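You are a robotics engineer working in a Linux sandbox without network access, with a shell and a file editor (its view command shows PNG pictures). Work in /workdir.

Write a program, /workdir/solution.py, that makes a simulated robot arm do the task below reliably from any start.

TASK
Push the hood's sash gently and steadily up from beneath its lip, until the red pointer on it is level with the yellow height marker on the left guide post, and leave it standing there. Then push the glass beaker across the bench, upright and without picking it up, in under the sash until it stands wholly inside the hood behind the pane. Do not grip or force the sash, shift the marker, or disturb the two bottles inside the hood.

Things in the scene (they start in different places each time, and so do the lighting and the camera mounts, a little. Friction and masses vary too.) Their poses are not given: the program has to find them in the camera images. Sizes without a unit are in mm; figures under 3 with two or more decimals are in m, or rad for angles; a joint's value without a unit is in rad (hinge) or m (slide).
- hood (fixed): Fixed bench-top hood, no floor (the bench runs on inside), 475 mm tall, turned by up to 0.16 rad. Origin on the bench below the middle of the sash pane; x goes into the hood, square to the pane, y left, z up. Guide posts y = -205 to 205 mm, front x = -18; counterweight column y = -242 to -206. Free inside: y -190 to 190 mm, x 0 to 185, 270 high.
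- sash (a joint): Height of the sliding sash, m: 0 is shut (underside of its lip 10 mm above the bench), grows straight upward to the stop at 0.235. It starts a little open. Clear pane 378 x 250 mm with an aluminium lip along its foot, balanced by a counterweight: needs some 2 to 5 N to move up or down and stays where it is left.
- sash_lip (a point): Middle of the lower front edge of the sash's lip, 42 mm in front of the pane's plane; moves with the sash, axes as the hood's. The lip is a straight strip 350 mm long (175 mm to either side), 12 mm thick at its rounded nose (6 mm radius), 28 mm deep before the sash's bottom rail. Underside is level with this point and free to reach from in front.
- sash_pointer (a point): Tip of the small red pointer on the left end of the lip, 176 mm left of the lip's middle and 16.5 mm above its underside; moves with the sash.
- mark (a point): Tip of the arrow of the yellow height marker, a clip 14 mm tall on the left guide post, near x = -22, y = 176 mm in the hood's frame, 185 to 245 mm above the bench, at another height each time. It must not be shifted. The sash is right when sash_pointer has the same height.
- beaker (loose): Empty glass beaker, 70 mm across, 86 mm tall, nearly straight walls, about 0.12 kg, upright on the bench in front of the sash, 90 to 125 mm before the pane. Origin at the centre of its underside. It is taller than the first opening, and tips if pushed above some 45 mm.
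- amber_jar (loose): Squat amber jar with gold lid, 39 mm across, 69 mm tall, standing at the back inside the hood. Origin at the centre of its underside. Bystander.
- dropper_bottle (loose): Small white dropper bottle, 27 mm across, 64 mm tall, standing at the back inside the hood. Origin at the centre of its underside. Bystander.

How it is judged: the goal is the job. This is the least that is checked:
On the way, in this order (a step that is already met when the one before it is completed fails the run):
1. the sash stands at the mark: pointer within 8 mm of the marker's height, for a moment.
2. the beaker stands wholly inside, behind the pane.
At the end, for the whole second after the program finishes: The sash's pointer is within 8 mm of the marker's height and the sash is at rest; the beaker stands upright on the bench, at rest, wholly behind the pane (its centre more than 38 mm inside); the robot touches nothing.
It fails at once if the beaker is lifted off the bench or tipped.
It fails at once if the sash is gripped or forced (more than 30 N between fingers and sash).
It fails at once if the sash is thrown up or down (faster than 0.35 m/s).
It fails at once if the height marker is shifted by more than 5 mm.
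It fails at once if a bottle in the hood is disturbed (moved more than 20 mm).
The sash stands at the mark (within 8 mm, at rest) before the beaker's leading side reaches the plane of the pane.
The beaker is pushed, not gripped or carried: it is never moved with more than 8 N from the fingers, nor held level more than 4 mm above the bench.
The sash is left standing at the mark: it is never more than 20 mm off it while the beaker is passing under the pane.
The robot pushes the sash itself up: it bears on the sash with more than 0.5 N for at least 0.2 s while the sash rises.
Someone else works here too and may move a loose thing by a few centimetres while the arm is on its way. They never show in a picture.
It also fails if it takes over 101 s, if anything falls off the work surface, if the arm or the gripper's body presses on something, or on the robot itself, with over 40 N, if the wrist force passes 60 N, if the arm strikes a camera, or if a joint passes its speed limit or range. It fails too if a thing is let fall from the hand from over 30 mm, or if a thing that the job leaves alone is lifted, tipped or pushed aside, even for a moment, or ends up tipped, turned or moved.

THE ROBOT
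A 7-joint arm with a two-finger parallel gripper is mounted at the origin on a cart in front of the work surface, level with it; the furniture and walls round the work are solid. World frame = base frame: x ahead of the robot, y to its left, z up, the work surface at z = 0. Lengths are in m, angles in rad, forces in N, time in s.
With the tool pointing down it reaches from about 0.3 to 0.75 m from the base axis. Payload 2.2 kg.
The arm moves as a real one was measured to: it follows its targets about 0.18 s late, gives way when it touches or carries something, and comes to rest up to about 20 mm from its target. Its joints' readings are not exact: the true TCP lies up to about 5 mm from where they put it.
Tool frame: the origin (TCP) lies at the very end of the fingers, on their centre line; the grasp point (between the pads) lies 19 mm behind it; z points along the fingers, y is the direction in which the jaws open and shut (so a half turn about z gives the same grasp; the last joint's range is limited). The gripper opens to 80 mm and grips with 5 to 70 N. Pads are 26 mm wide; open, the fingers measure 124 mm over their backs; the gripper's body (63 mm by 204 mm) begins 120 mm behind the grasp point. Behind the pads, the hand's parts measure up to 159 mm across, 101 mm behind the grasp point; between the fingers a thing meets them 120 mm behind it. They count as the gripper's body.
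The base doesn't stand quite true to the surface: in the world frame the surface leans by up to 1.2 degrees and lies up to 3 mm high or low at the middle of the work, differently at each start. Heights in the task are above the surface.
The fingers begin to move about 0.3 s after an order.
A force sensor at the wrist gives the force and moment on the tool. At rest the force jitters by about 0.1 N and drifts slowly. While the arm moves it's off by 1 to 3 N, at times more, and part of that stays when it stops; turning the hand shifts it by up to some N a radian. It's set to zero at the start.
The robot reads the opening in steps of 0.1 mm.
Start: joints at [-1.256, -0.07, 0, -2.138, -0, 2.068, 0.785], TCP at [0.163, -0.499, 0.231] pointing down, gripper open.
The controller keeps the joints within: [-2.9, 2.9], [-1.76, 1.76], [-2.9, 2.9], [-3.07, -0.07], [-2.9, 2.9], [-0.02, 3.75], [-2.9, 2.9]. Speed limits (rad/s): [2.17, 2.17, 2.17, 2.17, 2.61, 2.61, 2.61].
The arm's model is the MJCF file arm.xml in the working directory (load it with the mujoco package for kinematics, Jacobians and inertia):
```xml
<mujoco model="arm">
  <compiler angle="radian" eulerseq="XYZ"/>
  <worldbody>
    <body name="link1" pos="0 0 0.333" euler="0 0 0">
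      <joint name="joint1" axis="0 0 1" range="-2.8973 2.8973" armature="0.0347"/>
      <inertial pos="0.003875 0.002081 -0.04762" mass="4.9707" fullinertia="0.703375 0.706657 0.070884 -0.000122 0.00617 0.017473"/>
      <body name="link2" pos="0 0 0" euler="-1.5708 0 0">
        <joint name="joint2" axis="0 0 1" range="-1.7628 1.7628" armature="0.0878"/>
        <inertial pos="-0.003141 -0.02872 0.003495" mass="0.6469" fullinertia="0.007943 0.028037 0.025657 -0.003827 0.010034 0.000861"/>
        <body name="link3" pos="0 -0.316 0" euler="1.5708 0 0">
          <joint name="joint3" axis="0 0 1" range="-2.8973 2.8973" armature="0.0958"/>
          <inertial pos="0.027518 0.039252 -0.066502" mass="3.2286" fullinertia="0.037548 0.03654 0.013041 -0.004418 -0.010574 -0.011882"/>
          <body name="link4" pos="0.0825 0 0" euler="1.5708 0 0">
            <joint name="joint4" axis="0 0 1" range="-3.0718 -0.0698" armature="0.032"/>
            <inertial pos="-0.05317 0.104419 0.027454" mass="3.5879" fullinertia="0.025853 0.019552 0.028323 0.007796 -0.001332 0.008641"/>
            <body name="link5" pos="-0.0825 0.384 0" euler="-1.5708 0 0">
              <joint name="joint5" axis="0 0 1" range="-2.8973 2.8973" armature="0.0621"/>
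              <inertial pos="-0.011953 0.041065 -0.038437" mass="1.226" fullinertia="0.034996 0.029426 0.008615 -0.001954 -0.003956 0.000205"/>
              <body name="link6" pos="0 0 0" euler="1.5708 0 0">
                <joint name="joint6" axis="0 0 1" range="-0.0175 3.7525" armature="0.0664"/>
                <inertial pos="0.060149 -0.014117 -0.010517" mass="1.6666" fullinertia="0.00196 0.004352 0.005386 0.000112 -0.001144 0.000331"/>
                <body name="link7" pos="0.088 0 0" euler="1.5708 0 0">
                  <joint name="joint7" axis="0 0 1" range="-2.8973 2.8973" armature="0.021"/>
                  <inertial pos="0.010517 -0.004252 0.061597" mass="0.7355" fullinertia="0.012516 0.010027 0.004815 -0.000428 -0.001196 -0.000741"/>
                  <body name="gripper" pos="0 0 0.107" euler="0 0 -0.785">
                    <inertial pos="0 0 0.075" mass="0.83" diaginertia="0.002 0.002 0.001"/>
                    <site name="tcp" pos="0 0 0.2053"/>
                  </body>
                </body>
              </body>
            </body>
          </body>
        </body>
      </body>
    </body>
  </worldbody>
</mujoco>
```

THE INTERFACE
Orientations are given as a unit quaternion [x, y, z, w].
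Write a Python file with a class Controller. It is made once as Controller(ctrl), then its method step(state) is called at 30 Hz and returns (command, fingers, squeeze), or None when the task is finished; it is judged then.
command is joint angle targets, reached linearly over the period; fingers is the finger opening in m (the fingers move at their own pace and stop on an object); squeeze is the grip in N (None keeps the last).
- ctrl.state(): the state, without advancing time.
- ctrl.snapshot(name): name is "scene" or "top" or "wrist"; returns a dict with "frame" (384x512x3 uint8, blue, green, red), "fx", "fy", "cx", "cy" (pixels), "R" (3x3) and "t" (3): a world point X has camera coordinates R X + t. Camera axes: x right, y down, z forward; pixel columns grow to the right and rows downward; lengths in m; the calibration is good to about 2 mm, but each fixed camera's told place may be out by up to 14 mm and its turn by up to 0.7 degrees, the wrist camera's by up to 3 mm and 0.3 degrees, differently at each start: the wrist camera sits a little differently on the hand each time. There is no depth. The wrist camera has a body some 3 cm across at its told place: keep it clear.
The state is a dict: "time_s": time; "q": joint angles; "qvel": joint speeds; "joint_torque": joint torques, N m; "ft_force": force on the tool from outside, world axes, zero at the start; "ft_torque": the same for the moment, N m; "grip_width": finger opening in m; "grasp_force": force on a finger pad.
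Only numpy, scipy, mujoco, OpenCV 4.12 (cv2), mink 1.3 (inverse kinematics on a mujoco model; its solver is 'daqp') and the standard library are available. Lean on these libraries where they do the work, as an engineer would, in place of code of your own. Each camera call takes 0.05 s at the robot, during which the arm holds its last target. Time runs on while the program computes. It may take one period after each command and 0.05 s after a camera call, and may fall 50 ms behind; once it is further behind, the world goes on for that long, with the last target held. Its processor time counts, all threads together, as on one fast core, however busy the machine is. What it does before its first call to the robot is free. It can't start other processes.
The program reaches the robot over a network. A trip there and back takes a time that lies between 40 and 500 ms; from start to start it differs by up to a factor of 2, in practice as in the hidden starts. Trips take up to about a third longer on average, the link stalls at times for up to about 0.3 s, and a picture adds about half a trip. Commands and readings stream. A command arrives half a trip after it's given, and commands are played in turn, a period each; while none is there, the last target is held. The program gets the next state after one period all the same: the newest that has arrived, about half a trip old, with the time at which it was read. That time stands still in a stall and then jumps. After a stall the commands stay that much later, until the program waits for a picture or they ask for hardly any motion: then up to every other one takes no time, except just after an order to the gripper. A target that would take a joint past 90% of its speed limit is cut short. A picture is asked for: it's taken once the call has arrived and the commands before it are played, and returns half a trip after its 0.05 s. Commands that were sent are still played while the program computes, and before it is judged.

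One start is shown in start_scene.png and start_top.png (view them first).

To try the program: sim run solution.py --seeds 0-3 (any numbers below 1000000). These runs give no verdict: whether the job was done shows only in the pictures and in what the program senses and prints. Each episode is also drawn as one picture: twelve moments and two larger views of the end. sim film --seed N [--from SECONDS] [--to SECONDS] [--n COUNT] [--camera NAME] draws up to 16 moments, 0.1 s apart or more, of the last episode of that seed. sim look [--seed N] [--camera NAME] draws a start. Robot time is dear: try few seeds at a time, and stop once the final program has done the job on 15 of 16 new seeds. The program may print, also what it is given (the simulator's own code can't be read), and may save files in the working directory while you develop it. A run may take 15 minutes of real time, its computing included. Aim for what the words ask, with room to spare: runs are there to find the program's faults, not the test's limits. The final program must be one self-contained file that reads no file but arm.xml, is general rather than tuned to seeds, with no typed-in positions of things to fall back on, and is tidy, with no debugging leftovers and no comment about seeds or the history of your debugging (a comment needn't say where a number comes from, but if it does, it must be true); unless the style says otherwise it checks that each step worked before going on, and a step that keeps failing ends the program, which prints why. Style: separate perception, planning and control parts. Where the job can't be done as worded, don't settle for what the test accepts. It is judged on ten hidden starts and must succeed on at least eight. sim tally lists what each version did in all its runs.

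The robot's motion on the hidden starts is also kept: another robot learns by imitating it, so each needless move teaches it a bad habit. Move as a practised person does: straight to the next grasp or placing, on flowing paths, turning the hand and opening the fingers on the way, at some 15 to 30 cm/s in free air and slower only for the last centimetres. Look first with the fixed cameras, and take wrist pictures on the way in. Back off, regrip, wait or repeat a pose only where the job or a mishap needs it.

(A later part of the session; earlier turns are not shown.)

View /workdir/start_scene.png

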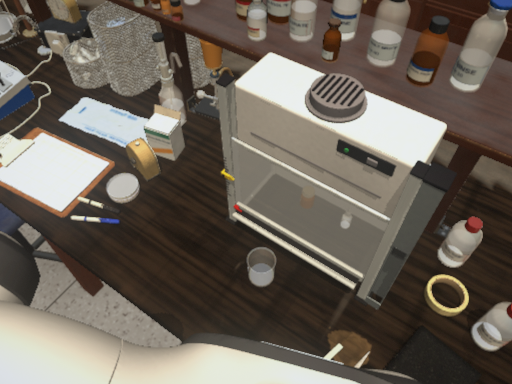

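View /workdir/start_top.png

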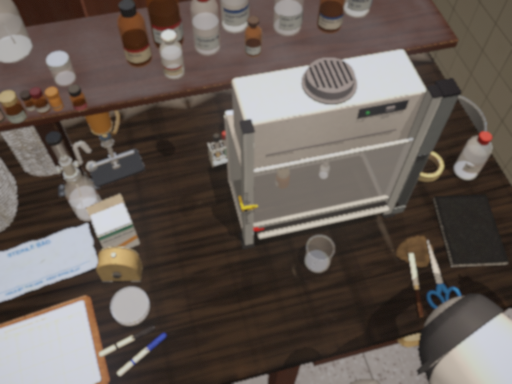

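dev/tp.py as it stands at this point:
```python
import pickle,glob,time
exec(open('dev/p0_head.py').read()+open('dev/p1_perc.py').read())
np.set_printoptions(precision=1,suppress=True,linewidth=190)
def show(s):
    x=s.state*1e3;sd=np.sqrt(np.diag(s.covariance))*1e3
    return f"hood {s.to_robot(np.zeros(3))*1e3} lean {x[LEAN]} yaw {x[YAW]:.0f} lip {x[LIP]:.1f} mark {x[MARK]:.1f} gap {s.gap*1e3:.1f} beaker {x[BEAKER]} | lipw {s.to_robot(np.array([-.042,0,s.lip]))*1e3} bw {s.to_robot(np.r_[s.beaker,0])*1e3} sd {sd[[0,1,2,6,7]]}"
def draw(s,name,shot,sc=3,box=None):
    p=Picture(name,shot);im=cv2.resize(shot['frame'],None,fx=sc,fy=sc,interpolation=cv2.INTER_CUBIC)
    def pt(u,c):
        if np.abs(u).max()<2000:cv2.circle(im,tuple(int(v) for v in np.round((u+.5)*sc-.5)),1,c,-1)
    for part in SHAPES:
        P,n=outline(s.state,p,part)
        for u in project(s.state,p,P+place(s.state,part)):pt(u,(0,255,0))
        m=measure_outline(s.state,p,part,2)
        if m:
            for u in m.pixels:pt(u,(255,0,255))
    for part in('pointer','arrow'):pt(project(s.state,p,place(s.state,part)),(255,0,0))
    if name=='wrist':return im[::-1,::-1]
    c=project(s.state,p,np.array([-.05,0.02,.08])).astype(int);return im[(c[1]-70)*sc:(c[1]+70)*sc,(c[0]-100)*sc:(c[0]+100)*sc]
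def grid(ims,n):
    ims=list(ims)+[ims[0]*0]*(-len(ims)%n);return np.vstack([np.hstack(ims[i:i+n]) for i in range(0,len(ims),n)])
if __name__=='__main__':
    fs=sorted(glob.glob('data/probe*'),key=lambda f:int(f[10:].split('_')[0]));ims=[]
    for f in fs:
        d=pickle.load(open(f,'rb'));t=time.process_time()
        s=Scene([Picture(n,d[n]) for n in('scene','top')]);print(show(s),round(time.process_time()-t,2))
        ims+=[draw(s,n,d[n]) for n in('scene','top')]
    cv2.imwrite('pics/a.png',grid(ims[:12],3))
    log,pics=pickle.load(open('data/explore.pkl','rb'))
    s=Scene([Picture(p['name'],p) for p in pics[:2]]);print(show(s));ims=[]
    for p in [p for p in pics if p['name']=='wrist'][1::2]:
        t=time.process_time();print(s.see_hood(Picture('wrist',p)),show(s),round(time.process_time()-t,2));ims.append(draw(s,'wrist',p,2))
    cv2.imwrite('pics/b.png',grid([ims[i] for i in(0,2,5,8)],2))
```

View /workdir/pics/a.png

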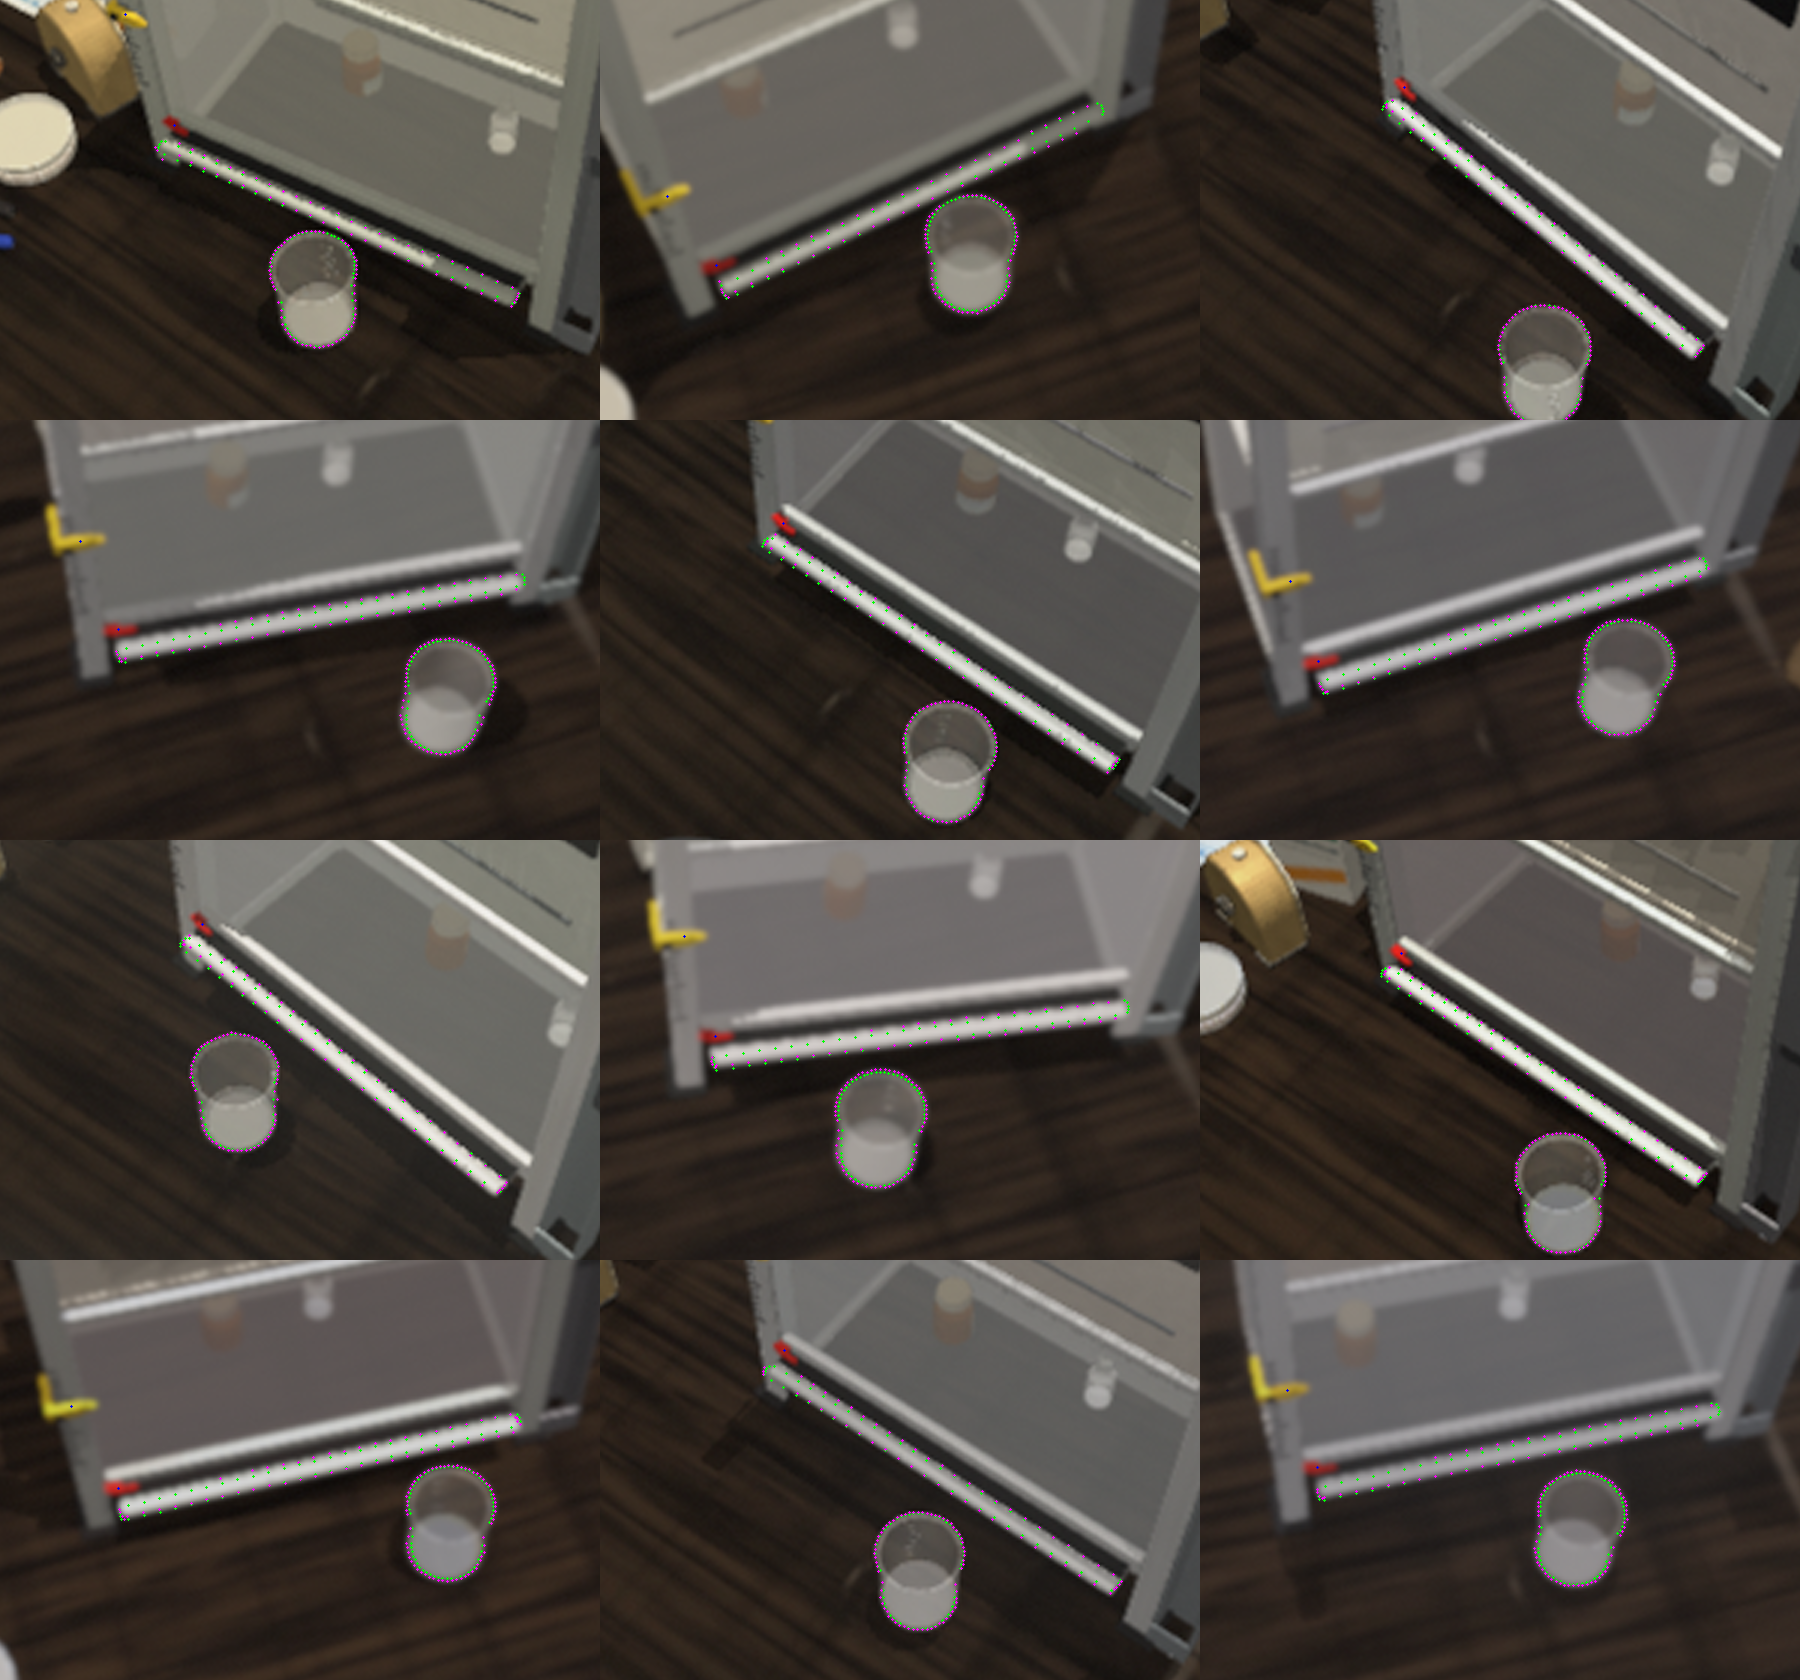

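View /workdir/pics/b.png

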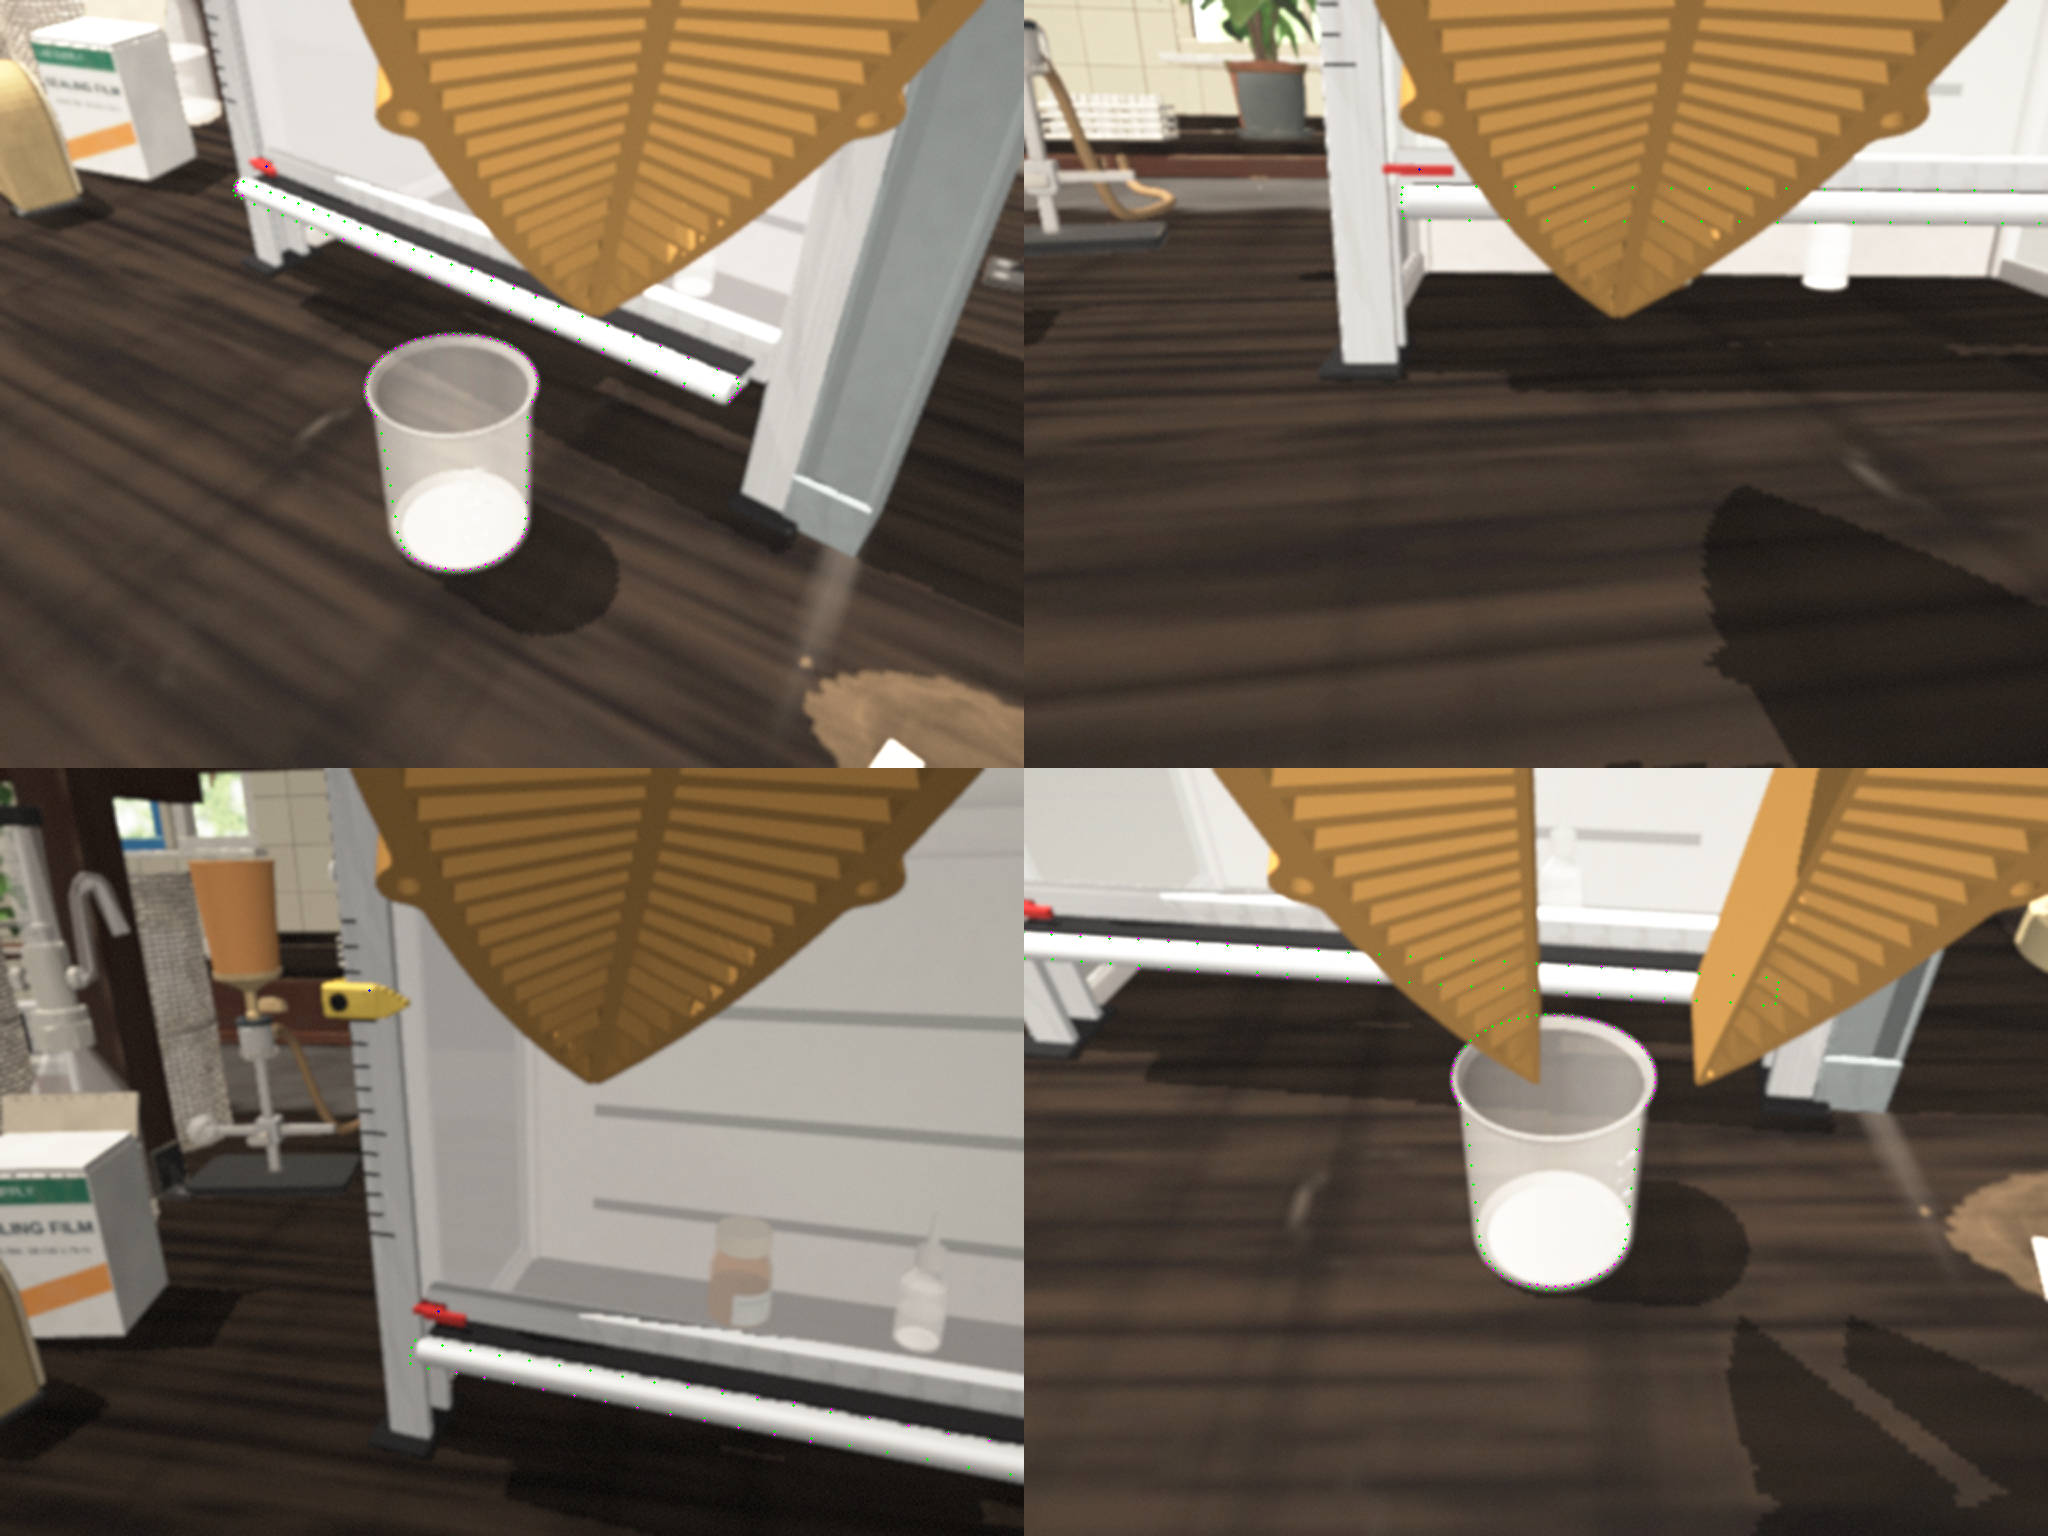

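```bash
cd /workdir; cat > dev/p2_plan.py <<'E'
# =============================================================================
# Planning
# =============================================================================
# A pose is (x, y, z, heading, pitch): the fingers point along the heading, pitched
# down from level, with the jaws level and the wrist camera underneath.

FREE_SPEED, NEAR_SPEED, LIFT_SPEED, PUSH_SPEED, CREEP_SPEED = 0.28, 0.12, 0.09, 0.08, 0.035
ACCELERATION = 0.7
TURN_RADIUS = 0.2  # a turn of the hand counts as the arc at this radius
WORK_PITCH = np.radians(38)  # shallow enough to reach under the lip, with the hand over the beaker
HAND_LENGTH = 0.40  # from the TCP to the back of the wrist
SHOULDER_CLEARANCE = 0.21  # least distance of the back of the wrist from the base axis

UNDER_LIP = (-0.027, -0.024)  # TCP x, and z from the lip's underside, as the fingers meet the lip
OVER_LIP = (-0.027, 0.022)
BESIDE_BEAKER = 0.14
PUSH_OPENING = 0.038
PUSH_HEIGHT = 0.021
PUSH_STANDOFF = 0.018  # from the TCP to the beaker's centre, between the parted fingertips
BEAKER_GOAL = 0.062


def tool_axes(heading, pitch):
    forward = np.array([np.cos(heading) * np.cos(pitch), np.sin(heading) * np.cos(pitch),
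                        -np.sin(pitch)])
    left = np.array([-np.sin(heading), np.cos(heading), 0])
    return np.column_stack([np.cross(left, forward), left, forward])


def waypoint(scene, point, speed, heading=0.0, pitch=WORK_PITCH):
    """A pose and speed from hood-frame terms, pitched up if the wrist would meet the shoulder."""
    position, heading = scene.to_robot(np.array(point)), heading + scene.yaw

    def room(angle):
        back = position - HAND_LENGTH * tool_axes(heading, angle)[:, 2]
        return np.hypot(back[0], back[1]) - SHOULDER_CLEARANCE

    if room(pitch) < 0:
        pitch = brentq(room, pitch, np.pi / 2)
    return np.array([*position, heading, pitch, speed])


def glide(start, waypoints):
    """Poses, one per period, on a smooth curve from rest to rest that rounds off the waypoints."""
    corners = np.vstack([np.append(start, waypoints[0][-1]), *waypoints])
    degree = min(2, len(waypoints))
    knots = np.r_[[0] * degree, np.linspace(0, 1, len(corners) - degree + 1), [1] * degree]
    curve = BSpline(knots, corners, degree)(np.linspace(0, 1, 300))
    poses, speed = curve[:, :5], curve[:, 5].copy()
    steps = np.linalg.norm(np.diff(poses, axis=0) * (1, 1, 1, TURN_RADIUS, TURN_RADIUS), axis=1)
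    length = np.r_[0, np.cumsum(steps + 1e-9)]
    speed[[0, -1]] = 0
    speed = np.sqrt(np.min(speed ** 2 + 2 * ACCELERATION * np.abs(length - length[:, None]), axis=1))
    times = np.r_[0, np.cumsum(2 * np.diff(length) / (speed[1:] + speed[:-1]))]
    ticks = np.arange(-PERIOD, times[-1] + 3 * PERIOD, PERIOD)
    timed = np.column_stack([np.interp(ticks, times, column) for column in poses.T])
    return uniform_filter1d(timed, 5, axis=0, mode="nearest")


def plan_first_look(scene):
    """On the way in, to where the wrist camera sees the beaker and both ends of the lip."""
    return [waypoint(scene, (-0.185, -0.135, 0.175), FREE_SPEED, np.radians(35), np.radians(52))]


def lifting_place(scene):
    """Where along the lip to lift, and the heading, so that the hand stays beside the beaker."""
    y = scene.beaker[1]
    if y < -0.025:
        return y + BESIDE_BEAKER, 0.0
    return max(y - BESIDE_BEAKER, -0.145), np.radians(10)


def plan_move_sash(scene, here, travel):
    """Bring the fingertips under the lip (over it, for a negative travel) and move it."""
    y, heading = lifting_place(scene)
    x, z = UNDER_LIP if travel > 0 else OVER_LIP
    z += scene.lip
    entry = max(z - np.sign(travel) * 0.005, 0.02)
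    above = max(entry, min(here[2], BEAKER_HEIGHT + 0.07))
    route = [((-0.115, y, above), FREE_SPEED), ((-0.090, y, entry), NEAR_SPEED),
             ((x - 0.015, y, entry), 0.6 * NEAR_SPEED), ((x, y, entry), CREEP_SPEED),
             ((x, y, z + 0.1 * travel), 0.7 * LIFT_SPEED), ((x, y, z + 0.4 * travel), LIFT_SPEED),
             ((x, y, z + travel), LIFT_SPEED)]
    return [waypoint(scene, point, speed, heading) for point, speed in route]


def plan_nudge(scene, pose, travel):
    """Carry on along the sash's guides."""
    shift = scene.to_robot(np.array([0, 0, travel])) - scene.to_robot(np.zeros(3))
    return [np.r_[pose[:3] + shift, pose[3:], CREEP_SPEED]]


def plan_leave_lip(scene, here, direction):
    """Draw the fingertips off a lip that they were moving up (+1) or down (-1)."""
    _, y, z = here
    _, heading = lifting_place(scene)
    return [waypoint(scene, (-0.045, y, z - direction * 0.02), NEAR_SPEED, heading),
            waypoint(scene, (-0.090, y, z - direction * 0.03), FREE_SPEED, heading)]


def plan_beaker_look(scene):
    """Above and behind the beaker, where the wrist camera sees it below the fingertips."""
    x, y = scene.beaker
    return [waypoint(scene, (x - 0.055, y, BEAKER_HEIGHT + 0.05), FREE_SPEED, pitch=np.radians(55))]


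def plan_push(scene, here):
    """Come down behind the beaker and push it low, square to the pane, to its goal."""
    x, y = scene.beaker
    behind, touch = x - 0.068, x - PUSH_STANDOFF - 0.012
    end = BEAKER_GOAL - PUSH_STANDOFF - 0.012
    route = [((behind, y, min(here[2], BEAKER_HEIGHT + 0.025)), 0.7 * FREE_SPEED),
             ((behind, y, PUSH_HEIGHT + 0.03), NEAR_SPEED),
             ((behind + 0.006, y, PUSH_HEIGHT), 0.6 * NEAR_SPEED),
             ((touch, y, PUSH_HEIGHT), CREEP_SPEED)]
    route += [((stop, y, PUSH_HEIGHT), PUSH_SPEED) for stop in np.linspace(touch, end, 5)[1:]]
    return [waypoint(scene, point, speed) for point, speed in route]


def plan_withdraw(scene, here):
    """Back out from under the sash, to where the wrist camera sees the beaker's foot."""
    x, y, z = here
    return [waypoint(scene, (x - 0.04, y, z + 0.008), NEAR_SPEED),
            waypoint(scene, (min(x - 0.06, -0.075), y, 0.11), FREE_SPEED, pitch=np.radians(44))]


E
cat > dev/p3_ctrl.py <<'E'
# =============================================================================
# Control
# =============================================================================

# With the elbow out to the left, the hand can point ahead this close to the base.
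WORK_POSTURE = np.array([-1.45, -0.7, 1.55, -2.6, 2.2, 2.5, 2.0])
POSTURE_COST = 0.003 * np.array([1, 1, 1, 1, 2, 1, 1])
JOINT_SPEED = 0.7 * np.array([2.17, 2.17, 2.17, 2.17, 2.61, 2.61, 2.61])

# The arm acts as springs on the joints and on the flange, with dry friction in the joints.
JOINT_STIFFNESS = np.array([40.0, 30, 50, 25, 35, 25, 10])
FLANGE_STIFFNESS = np.repeat([400.0, 15.0], 3)
JOINT_FRICTION = np.array([0.65, 1.0, 0.65, 0.75, 0.75, 0.55, 0.45])
TRIM_RATE = 2.0  # 1/s
TRIM_LIMIT = 0.02


class Arm:
    """Turns hand poses into joint targets, making up for friction and sag."""

    def __init__(self):
        self.model = mujoco.MjModel.from_xml_path("arm.xml")
        self.measured = mujoco.MjData(self.model)
        self.reference = mink.Configuration(self.model)
        self.hand = mink.FrameTask("tcp", "site", position_cost=1.0, orientation_cost=0.3)
        self.posture = mink.PostureTask(self.model, POSTURE_COST, gain=0.3)
        self.limits = [
            mink.ConfigurationLimit(self.model, min_distance_from_limits=0.07),
            mink.VelocityLimit(self.model, {f"joint{i + 1}": v for i, v in enumerate(JOINT_SPEED)})]
        self.trail = deque(maxlen=18)
        self.trim, self.slip = np.zeros(3), np.zeros(7)
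        self.fingers = 0.0
        self.state = self.pose = None
        self.fresh = False

    def start(self, state):
        self.read(state)
        self.reference.update(state["q"])
        self.posture.set_target(state["q"])
        left = self.measured.site_xmat[0].reshape(3, 3)[:, 1]
        self.pose = np.array([*self.tcp, np.arctan2(-left[0], left[1]), np.pi / 2])

    def read(self, state):
        self.fresh = self.state is None or state["time_s"] > self.state["time_s"]
        self.state = state
        self.measured.qpos[:] = state["q"]
        mujoco.mj_kinematics(self.model, self.measured)

    @property
    def tcp(self):
        return self.measured.site_xpos[0].copy()

    @property
    def force(self):
        return np.asarray(self.state["ft_force"])

    def follow(self, waypoints, force_limit, bearing=False, swing_elbow=False):
        """Yield the commands for a path; returns False if a force stopped it early."""
        poses = glide(self.pose, waypoints)
        posture, rest_force, strained = self.posture.target_q.copy(), self.force, 0
        for k, pose in enumerate(poses):
            if swing_elbow:
                share = (1 - np.cos(np.pi * (k + 1) / len(poses))) / 2
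                self.posture.set_target(posture + share * (WORK_POSTURE - posture))
            yield self._command(pose, bearing)
            strained = strained + 1 if np.linalg.norm(self.force - rest_force) > force_limit else 0
            if strained >= 2:
                return False
        return True

    def settle(self, bearing=False):
        """Yield the last pose until the readings show the arm at rest."""
        for k in range(30):
            if k >= 3 and self.fresh and np.abs(self.state["qvel"]).max() < 0.03:
                return
            yield self._command(self.pose, bearing)

    def _command(self, pose, bearing):
        speed = np.linalg.norm(pose[:3] - self.pose[:3]) / PERIOD
        self.pose = pose
        self.hand.set_target(mink.SE3.from_rotation_and_translation(
            mink.SO3.from_matrix(tool_axes(*pose[3:])), pose[:3]))
        velocity = mink.solve_ik(self.reference, [self.hand, self.posture], PERIOD, "daqp",
                                 damping=1e-6, limits=self.limits)
        self.reference.integrate_inplace(velocity, PERIOD)
        self._update_trim(pose[:3], speed, bearing)
        self.slip = np.clip(self.slip + velocity * PERIOD / 0.004, -1, 1)

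        data, at_tcp, at_flange = self.reference.data, np.zeros((6, 7)), np.zeros((6, 7))
        mujoco.mj_jacSite(self.model, data, at_tcp[:3], at_tcp[3:], 0)
        mujoco.mj_jacBody(self.model, data, at_flange[:3], at_flange[3:], self.model.nbody - 1)
        stiffness = np.diag(JOINT_STIFFNESS) + at_flange.T * FLANGE_STIFFNESS @ at_flange
        target = (self.reference.q + np.linalg.solve(stiffness, JOINT_FRICTION * self.slip)
                  + np.linalg.pinv(at_tcp, rcond=0.02)[:, :3] @ self.trim)
        low, high = self.model.jnt_range.T
        return np.clip(target, low + 0.02, high - 0.02), self.fingers, 10.0

    def _update_trim(self, position, speed, bearing):
        """Integrate the TCP's distance from its recent path, so that lag is no error.

        While the fingers bear on the sash the height is left alone: the sash cannot be
        drawn back, so it must not be pushed further than the path says.
        """
        self.trail.append(position)
        if not self.fresh or speed > 0.2 or len(self.trail) < 2:
            return
        trail = np.array(self.trail)
        legs, to_tcp = np.diff(trail, axis=0), self.tcp - trail[:-1]
        share = np.clip(np.sum(to_tcp * legs, axis=1) / (np.sum(legs ** 2, axis=1) + 1e-12), 0, 1)
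        error = min(share[:, None] * legs - to_tcp, key=np.linalg.norm) * (1, 1, not bearing)
        self.trim = np.clip(self.trim + TRIM_RATE * PERIOD * np.clip(error, -0.01, 0.01),
                            -TRIM_LIMIT, TRIM_LIMIT)


E
cat > dev/sweep.py <<'E'
import sys,os
src=open('solution.py').read() if len(sys.argv)>1 and sys.argv[1]=='final' else ''.join(open('dev/'+f).read() for f in['p0_head.py','p1_perc.py','p2_plan.py','p3_ctrl.py'])
exec(src)
np.set_printoptions(precision=2,suppress=True,linewidth=190)
Q0=np.array([-1.256,-0.07,0,-2.138,0,2.068,0.785]);VL=np.array([2.17]*4+[2.61]*3)
def line(a,b,n=5):return np.linspace(a,b,n)
# spheres per body id: (points, radius)
BASE={1:[(line((0,0,-.3),(0,0,0),8),.06)],2:[(line((0,0,-.075),(0,0,.075)),.058),(line((0,0,.03),(0,-.17,0)),.06)],3:[(line((0,0,-.2),(0,0,-.07)),.06)]}
TIP={5:[(line((0,0,-.04),(0,.08,0)),.055),(line((0,.08,-.2),(0,.08,-.06)),.035)],6:[(line((0,0,-.02),(.088,0,0)),.055),(line((.088,.04,0),(.088,-.02,0)),.05)],7:[(line((0,0,.05),(0,0,.09),2),.046),(line((.04,.04,.08),(.04,.04,.09),2),.035)],8:[(line((0,-.075,.035),(0,.075,.035),9),.035),(line((0,-.03,.08),(0,.03,.08)),.02),(np.array([[.082,.018,.021]]),.02)]}
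FING={8:[(np.array([(sx*.009,sy*(.002+.3*s),.2053-.003-s) for sx in(-1,1) for sy in(-1,1) for s in(0,.02,.04,.06,.08,.1)]),.004)]}
def sph(d,S):
    P=[(p@d.xmat[b].reshape(3,3).T+d.xpos[b],np.full(len(p),r)) for b in S for p,r in S[b]];return np.vstack([a for a,b in P]),np.concatenate([b for a,b in P])
def box(P,lo,hi):return np.linalg.norm(np.maximum(np.maximum(np.array(lo)-P,P-hi),0),axis=1)
def cyl(P,c):return np.hypot(np.maximum(np.hypot(*(P[:,:2]-c).T)-.035,0),np.maximum(P[:,2]-.086,0))
def episode(p,arm=None,verbose=False):
    s=Scene.__new__(Scene);s.state=np.zeros(31);s.state[:2]=p[:2];s.state[YAW]=p[2];s.state[LIP]=p[3];s.state[MARK]=p[4];s.state[BEAKER]=p[5:7]
    arm=Arm();arm.start({'q':Q0,'time_s':0,'ft_force':np.zeros(3)});arm.fresh=False;out={}
    def go(name,w,**k):
        Q=[arm.reference.q.copy()];c=[];V=[]
        for cmd in arm.follow(w,10,**k):
            Q.append(arm.reference.q.copy());d=arm.reference.data
            A,ra=sph(d,BASE);B,rb=sph(d,TIP);F,rf=sph(d,FING);H=(B-s.state[HOOD])@hood_axes(s.state);Fh=(F-s.state[HOOD])@hood_axes(s.state)
            hood=min((box(H,(-.042,-.175,s.lip),(0,.175,s.lip+.02))-rb).min(),(box(H,(-.02,-.25,s.lip),(.2,.21,.48))-rb).min(),(box(H,(-.02,-.25,0),(.2,-.18,.48))-rb).min(),(box(H,(-.02,.18,0),(.2,.21,.48))-rb).min())
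            c.append([(np.linalg.norm(A[:,None]-B,axis=2)-ra[:,None]-rb).min(),hood,(cyl(H,s.beaker)-rb).min() if name not in('push','out') else 1,(cyl(Fh,s.beaker)-rf).min() if name not in('push','out') else 1,(B[:,2]-rb).min(),-np.linalg.norm(d.site_xpos[0]-arm.pose[:3])])
        Q=np.array(Q);lo,hi=arm.model.jnt_range.T
        out[name]=np.r_[np.min(c,axis=0)*1e3,np.minimum(Q-lo,hi-Q).min(),-(np.abs(np.diff(Q,axis=0))*30/VL).max(),-len(Q)/30,-np.abs(np.diff(Q,axis=0)).sum()]
        if verbose:print(name,Q[-1],np.degrees(arm.pose[3:]),np.abs(np.diff(Q,axis=0)).sum(0))
    here=lambda:s.to_hood(arm.pose[:3])
    go('look',plan_first_look(s),swing_elbow=True)
    go('lift',plan_move_sash(s,here(),s.gap));s.state[LIP]+=s.gap
    go('leave',plan_leave_lip(s,here(),1)+plan_beaker_look(s))
    go('push',plan_push(s,here()))
    go('out',plan_withdraw(s,here()))
    return out
def cases(n,seed=0):
    rng=np.random.default_rng(seed);lo=np.array([.565,-.075,-.16,.045,.185,-.14,-.1]);hi=np.array([.625,.125,.16,.085,.245,-.09,.1])
    return lo+(hi-lo)*rng.beta(.4,.4,size=(n,7))
if __name__=='__main__':
    C=cases(60);R=[episode(c) for c in C]
    episode(C[0],verbose=True);print(C[0]);episode(C[1],verbose=True);print(C[1])
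    print('self hood beakerH beakerF floor ikerr margin speed time travel')
    for k in R[0]:
        A=np.array([r[k] for r in R]);print(k.ljust(6),A.min(0),A.argmin(0));print(' '*6,np.median(A,0))
E
time python dev/sweep.py
```

```text
look [-1.39 -1.12  1.04 -2.88  1.62  1.72  2.05] [32.92 52.  ] [1.15 1.05 1.05 0.74 1.62 0.59 1.26]
lift [-1.25 -0.69  1.35 -2.59  2.16  2.58  2.21] [ 7.92 38.  ] [1.23 0.64 1.33 0.42 1.6  1.1  0.81]
leave [-1.1  -0.19  1.78 -2.43  2.32  3.45  2.28] [-2.08 55.  ] [0.74 0.66 0.49 0.47 0.56 0.94 0.68]
push [-1.52 -1.28  2.02 -2.12  2.63  2.79  2.62] [-2.08 38.  ] [0.86 1.1  0.55 0.71 0.83 0.69 1.05]
out [-1.22 -0.77  1.85 -2.43  2.37  3.01  2.56] [-2.08 44.  ] [0.3  0.52 0.17 0.3  0.27 0.22 0.07]
[ 0.62  0.11 -0.04  0.08  0.24 -0.09  0.05]
look [-2.2  -0.9   1.2  -2.57  1.41  1.51  1.61] [35.41 52.  ] [1.1  0.85 1.24 0.44 1.41 0.57 0.93]
lift [-1.27 -0.75  1.38 -2.68  2.3   2.59  2.18] [ 0.41 38.  ] [1.87 0.71 1.34 0.66 1.78 1.47 1.29]
leave [-1.58 -0.94  1.21 -2.85  1.75  2.14  2.28] [ 0.41 55.  ] [0.56 0.29 0.26 0.21 0.62 0.51 0.18]
push [-2.23 -0.97  2.   -2.4   2.56  2.17  1.88] [ 0.41 38.  ] [0.71 0.76 0.8  0.65 0.83 0.46 1.05]
out [-1.79 -0.63  1.48 -2.7   2.14  2.34  1.92] [ 0.41 44.  ] [0.43 0.34 0.51 0.3  0.42 0.2  0.09]
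[ 0.58 -0.07  0.01  0.08  0.22 -0.1  -0.1 ]
self hood beakerH beakerF floor ikerr margin speed time travel
look   [ 41.05 146.59 193.68  88.24 249.61  -7.59   0.07  -0.7   -2.93  -9.38] [37 11 13 13 20 22  7 17 19 37]
       [117.86 172.96 246.73 155.29 249.72  -0.74   0.33  -0.62  -2.63  -6.91]
lift   [ 25.86  64.19  19.95  61.58  48.87 -24.51   0.07  -0.7   -4.9  -10.47] [37 44  5 54 10 37 37 37  5 16]
       [60.11 65.11 58.53 83.82 73.69 -0.72  0.14 -0.67 -4.03 -7.52]
leave  [ 31.97  63.87 114.27  30.58 149.69 -23.73   0.07  -0.7   -1.63  -6.65] [45 11 13 59  8 59 59 37 37 37]
       [ 73.7   63.89 147.22  47.74 190.54  -0.95   0.09  -0.7   -1.53  -4.34]
push   [  27.2    38.74 1000.   1000.     49.88  -32.72    0.07   -0.7    -4.97  -15.6 ] [45 29  0  0  2 28 59 59 45 59]
       [  50.17   49.16 1000.   1000.     49.89   -1.08    0.07   -0.7    -4.38   -6.08]
out    [  66.52   38.8  1000.   1000.     49.89   -0.44    0.07   -0.52   -1.3    -2.83] [37 29  0  0 11 37 11 58 58 58]
       [ 115.62   49.23 1000.   1000.     49.91   -0.34    0.17   -0.39   -1.27   -2.13]

real	0m10.993s
user	0m11.496s
sys	0m0.072s
```

```bash
cd /workdir; cat > dev/opt.py <<'E'
import os;os.environ['OMP_NUM_THREADS']='1';os.environ['OPENBLAS_NUM_THREADS']='1'
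import sys;sys.path.insert(0,'dev')
import sweep as S, numpy as np
from multiprocessing import Pool
C=S.cases(60)[[37,59,45,16,7,11,28,5,1,0,20,58]]
init=S.Arm.__init__
def cost(x):
    S.WORK_POSTURE=x[:7];S.POSTURE_COST=.003*np.exp(x[7:14])
    def i2(s):init(s);s.posture.gain=float(min(1,np.exp(x[14])))
    S.Arm.__init__=i2;t=0
    for c in C:
        for k,r in S.episode(c).items():
            t+=max(0,35-r[0])*.3+max(0,25-r[1])*.3+max(0,-r[5]-1.5)*.5+max(0,.2-r[6])*10+max(0,-r[7]-.45)*10-r[9]*.5
    return t/len(C)
if __name__=='__main__':
    mu=np.r_[S.WORK_POSTURE,np.log([1,1,1,1,2,1,1]),np.log(.1)];sd=np.r_[[.3]*7,[.6]*7,.9];rng=np.random.default_rng(0)
    with Pool(4) as P:
        for it in range(16):
            X=mu+sd*rng.normal(size=(40,15));X[0]=mu;f=np.array(P.map(cost,X));e=X[np.argsort(f)[:8]]
            sd=.7*sd+.3*np.sqrt(((e-mu)**2).mean(0));mu=e.mean(0);print(it,f[0].round(2),f.min().round(2),mu[:7],np.exp(mu[7:]),flush=True)
E
time python dev/opt.py
```

```text
0 37.63 36.75 [-1.5  -0.77  1.75 -2.69  2.33  2.47  2.14] [0.77 0.89 1.29 1.33 1.57 1.1  1.18 0.07]
1 36.3 36.23 [-1.52 -0.83  1.82 -2.68  2.37  2.47  2.21] [0.95 1.22 0.96 1.3  1.39 0.92 1.48 0.07]
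2 36.13 35.72 [-1.48 -0.87  1.86 -2.68  2.45  2.37  2.05] [0.94 1.05 0.8  1.22 1.25 1.17 1.72 0.08]
3 35.56 35.56 [-1.39 -0.96  1.77 -2.72  2.56  2.5   2.09] [1.11 0.87 0.47 1.07 1.1  1.1  1.7  0.06]
4 39.01 36.03 [-1.35 -0.98  1.81 -2.75  2.53  2.5   1.98] [1.43 1.09 0.4  0.78 0.94 0.86 1.55 0.08]
5 36.18 36.09 [-1.24 -1.04  1.79 -2.77  2.46  2.61  2.06] [1.63 1.29 0.42 0.79 1.03 1.18 1.79 0.07]
6 35.25 35.25 [-1.28 -0.99  1.7  -2.67  2.49  2.56  1.97] [1.81 1.39 0.36 0.75 1.04 1.28 1.7  0.09]
7 35.31 35.08 [-1.35 -1.06  1.61 -2.56  2.55  2.62  1.96] [2.11 1.5  0.35 0.66 1.22 1.18 1.95 0.09]
8 37.08 35.03 [-1.3  -1.08  1.71 -2.61  2.58  2.62  1.89] [2.14 1.85 0.39 0.59 1.19 1.12 1.98 0.07]
9 36.7 35.29 [-1.32 -1.03  1.8  -2.61  2.55  2.64  1.92] [2.1  2.18 0.4  0.64 1.39 1.07 2.01 0.07]
10 35.66 35.18 [-1.33 -1.05  1.74 -2.56  2.54  2.7   2.  ] [2.15 2.08 0.4  0.54 1.55 1.17 2.22 0.08]
11 35.88 34.97 [-1.32 -1.04  1.8  -2.6   2.45  2.63  2.  ] [2.34 2.26 0.4  0.59 1.49 1.04 2.23 0.09]
12 35.69 34.78 [-1.31 -0.97  1.77 -2.53  2.35  2.83  1.99] [2.79 2.57 0.41 0.76 1.3  1.13 2.44 0.1 ]
13 36.57 34.72 [-1.3  -0.97  1.85 -2.5   2.37  2.77  2.04] [3.21 2.57 0.44 0.73 1.27 0.95 2.4  0.1 ]
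14 34.78 34.74 [-1.25 -0.96  2.   -2.5   2.36  2.75  2.04] [3.11 2.66 0.59 0.76 1.56 0.97 2.65 0.12]
15 35.1 34.54 [-1.24 -0.97  1.9  -2.55  2.42  2.8   2.06] [3.17 2.87 0.7  0.8  1.47 1.06 2.84 0.15]

real	7m31.677s
user	24m37.111s
sys	0m1.807s
```

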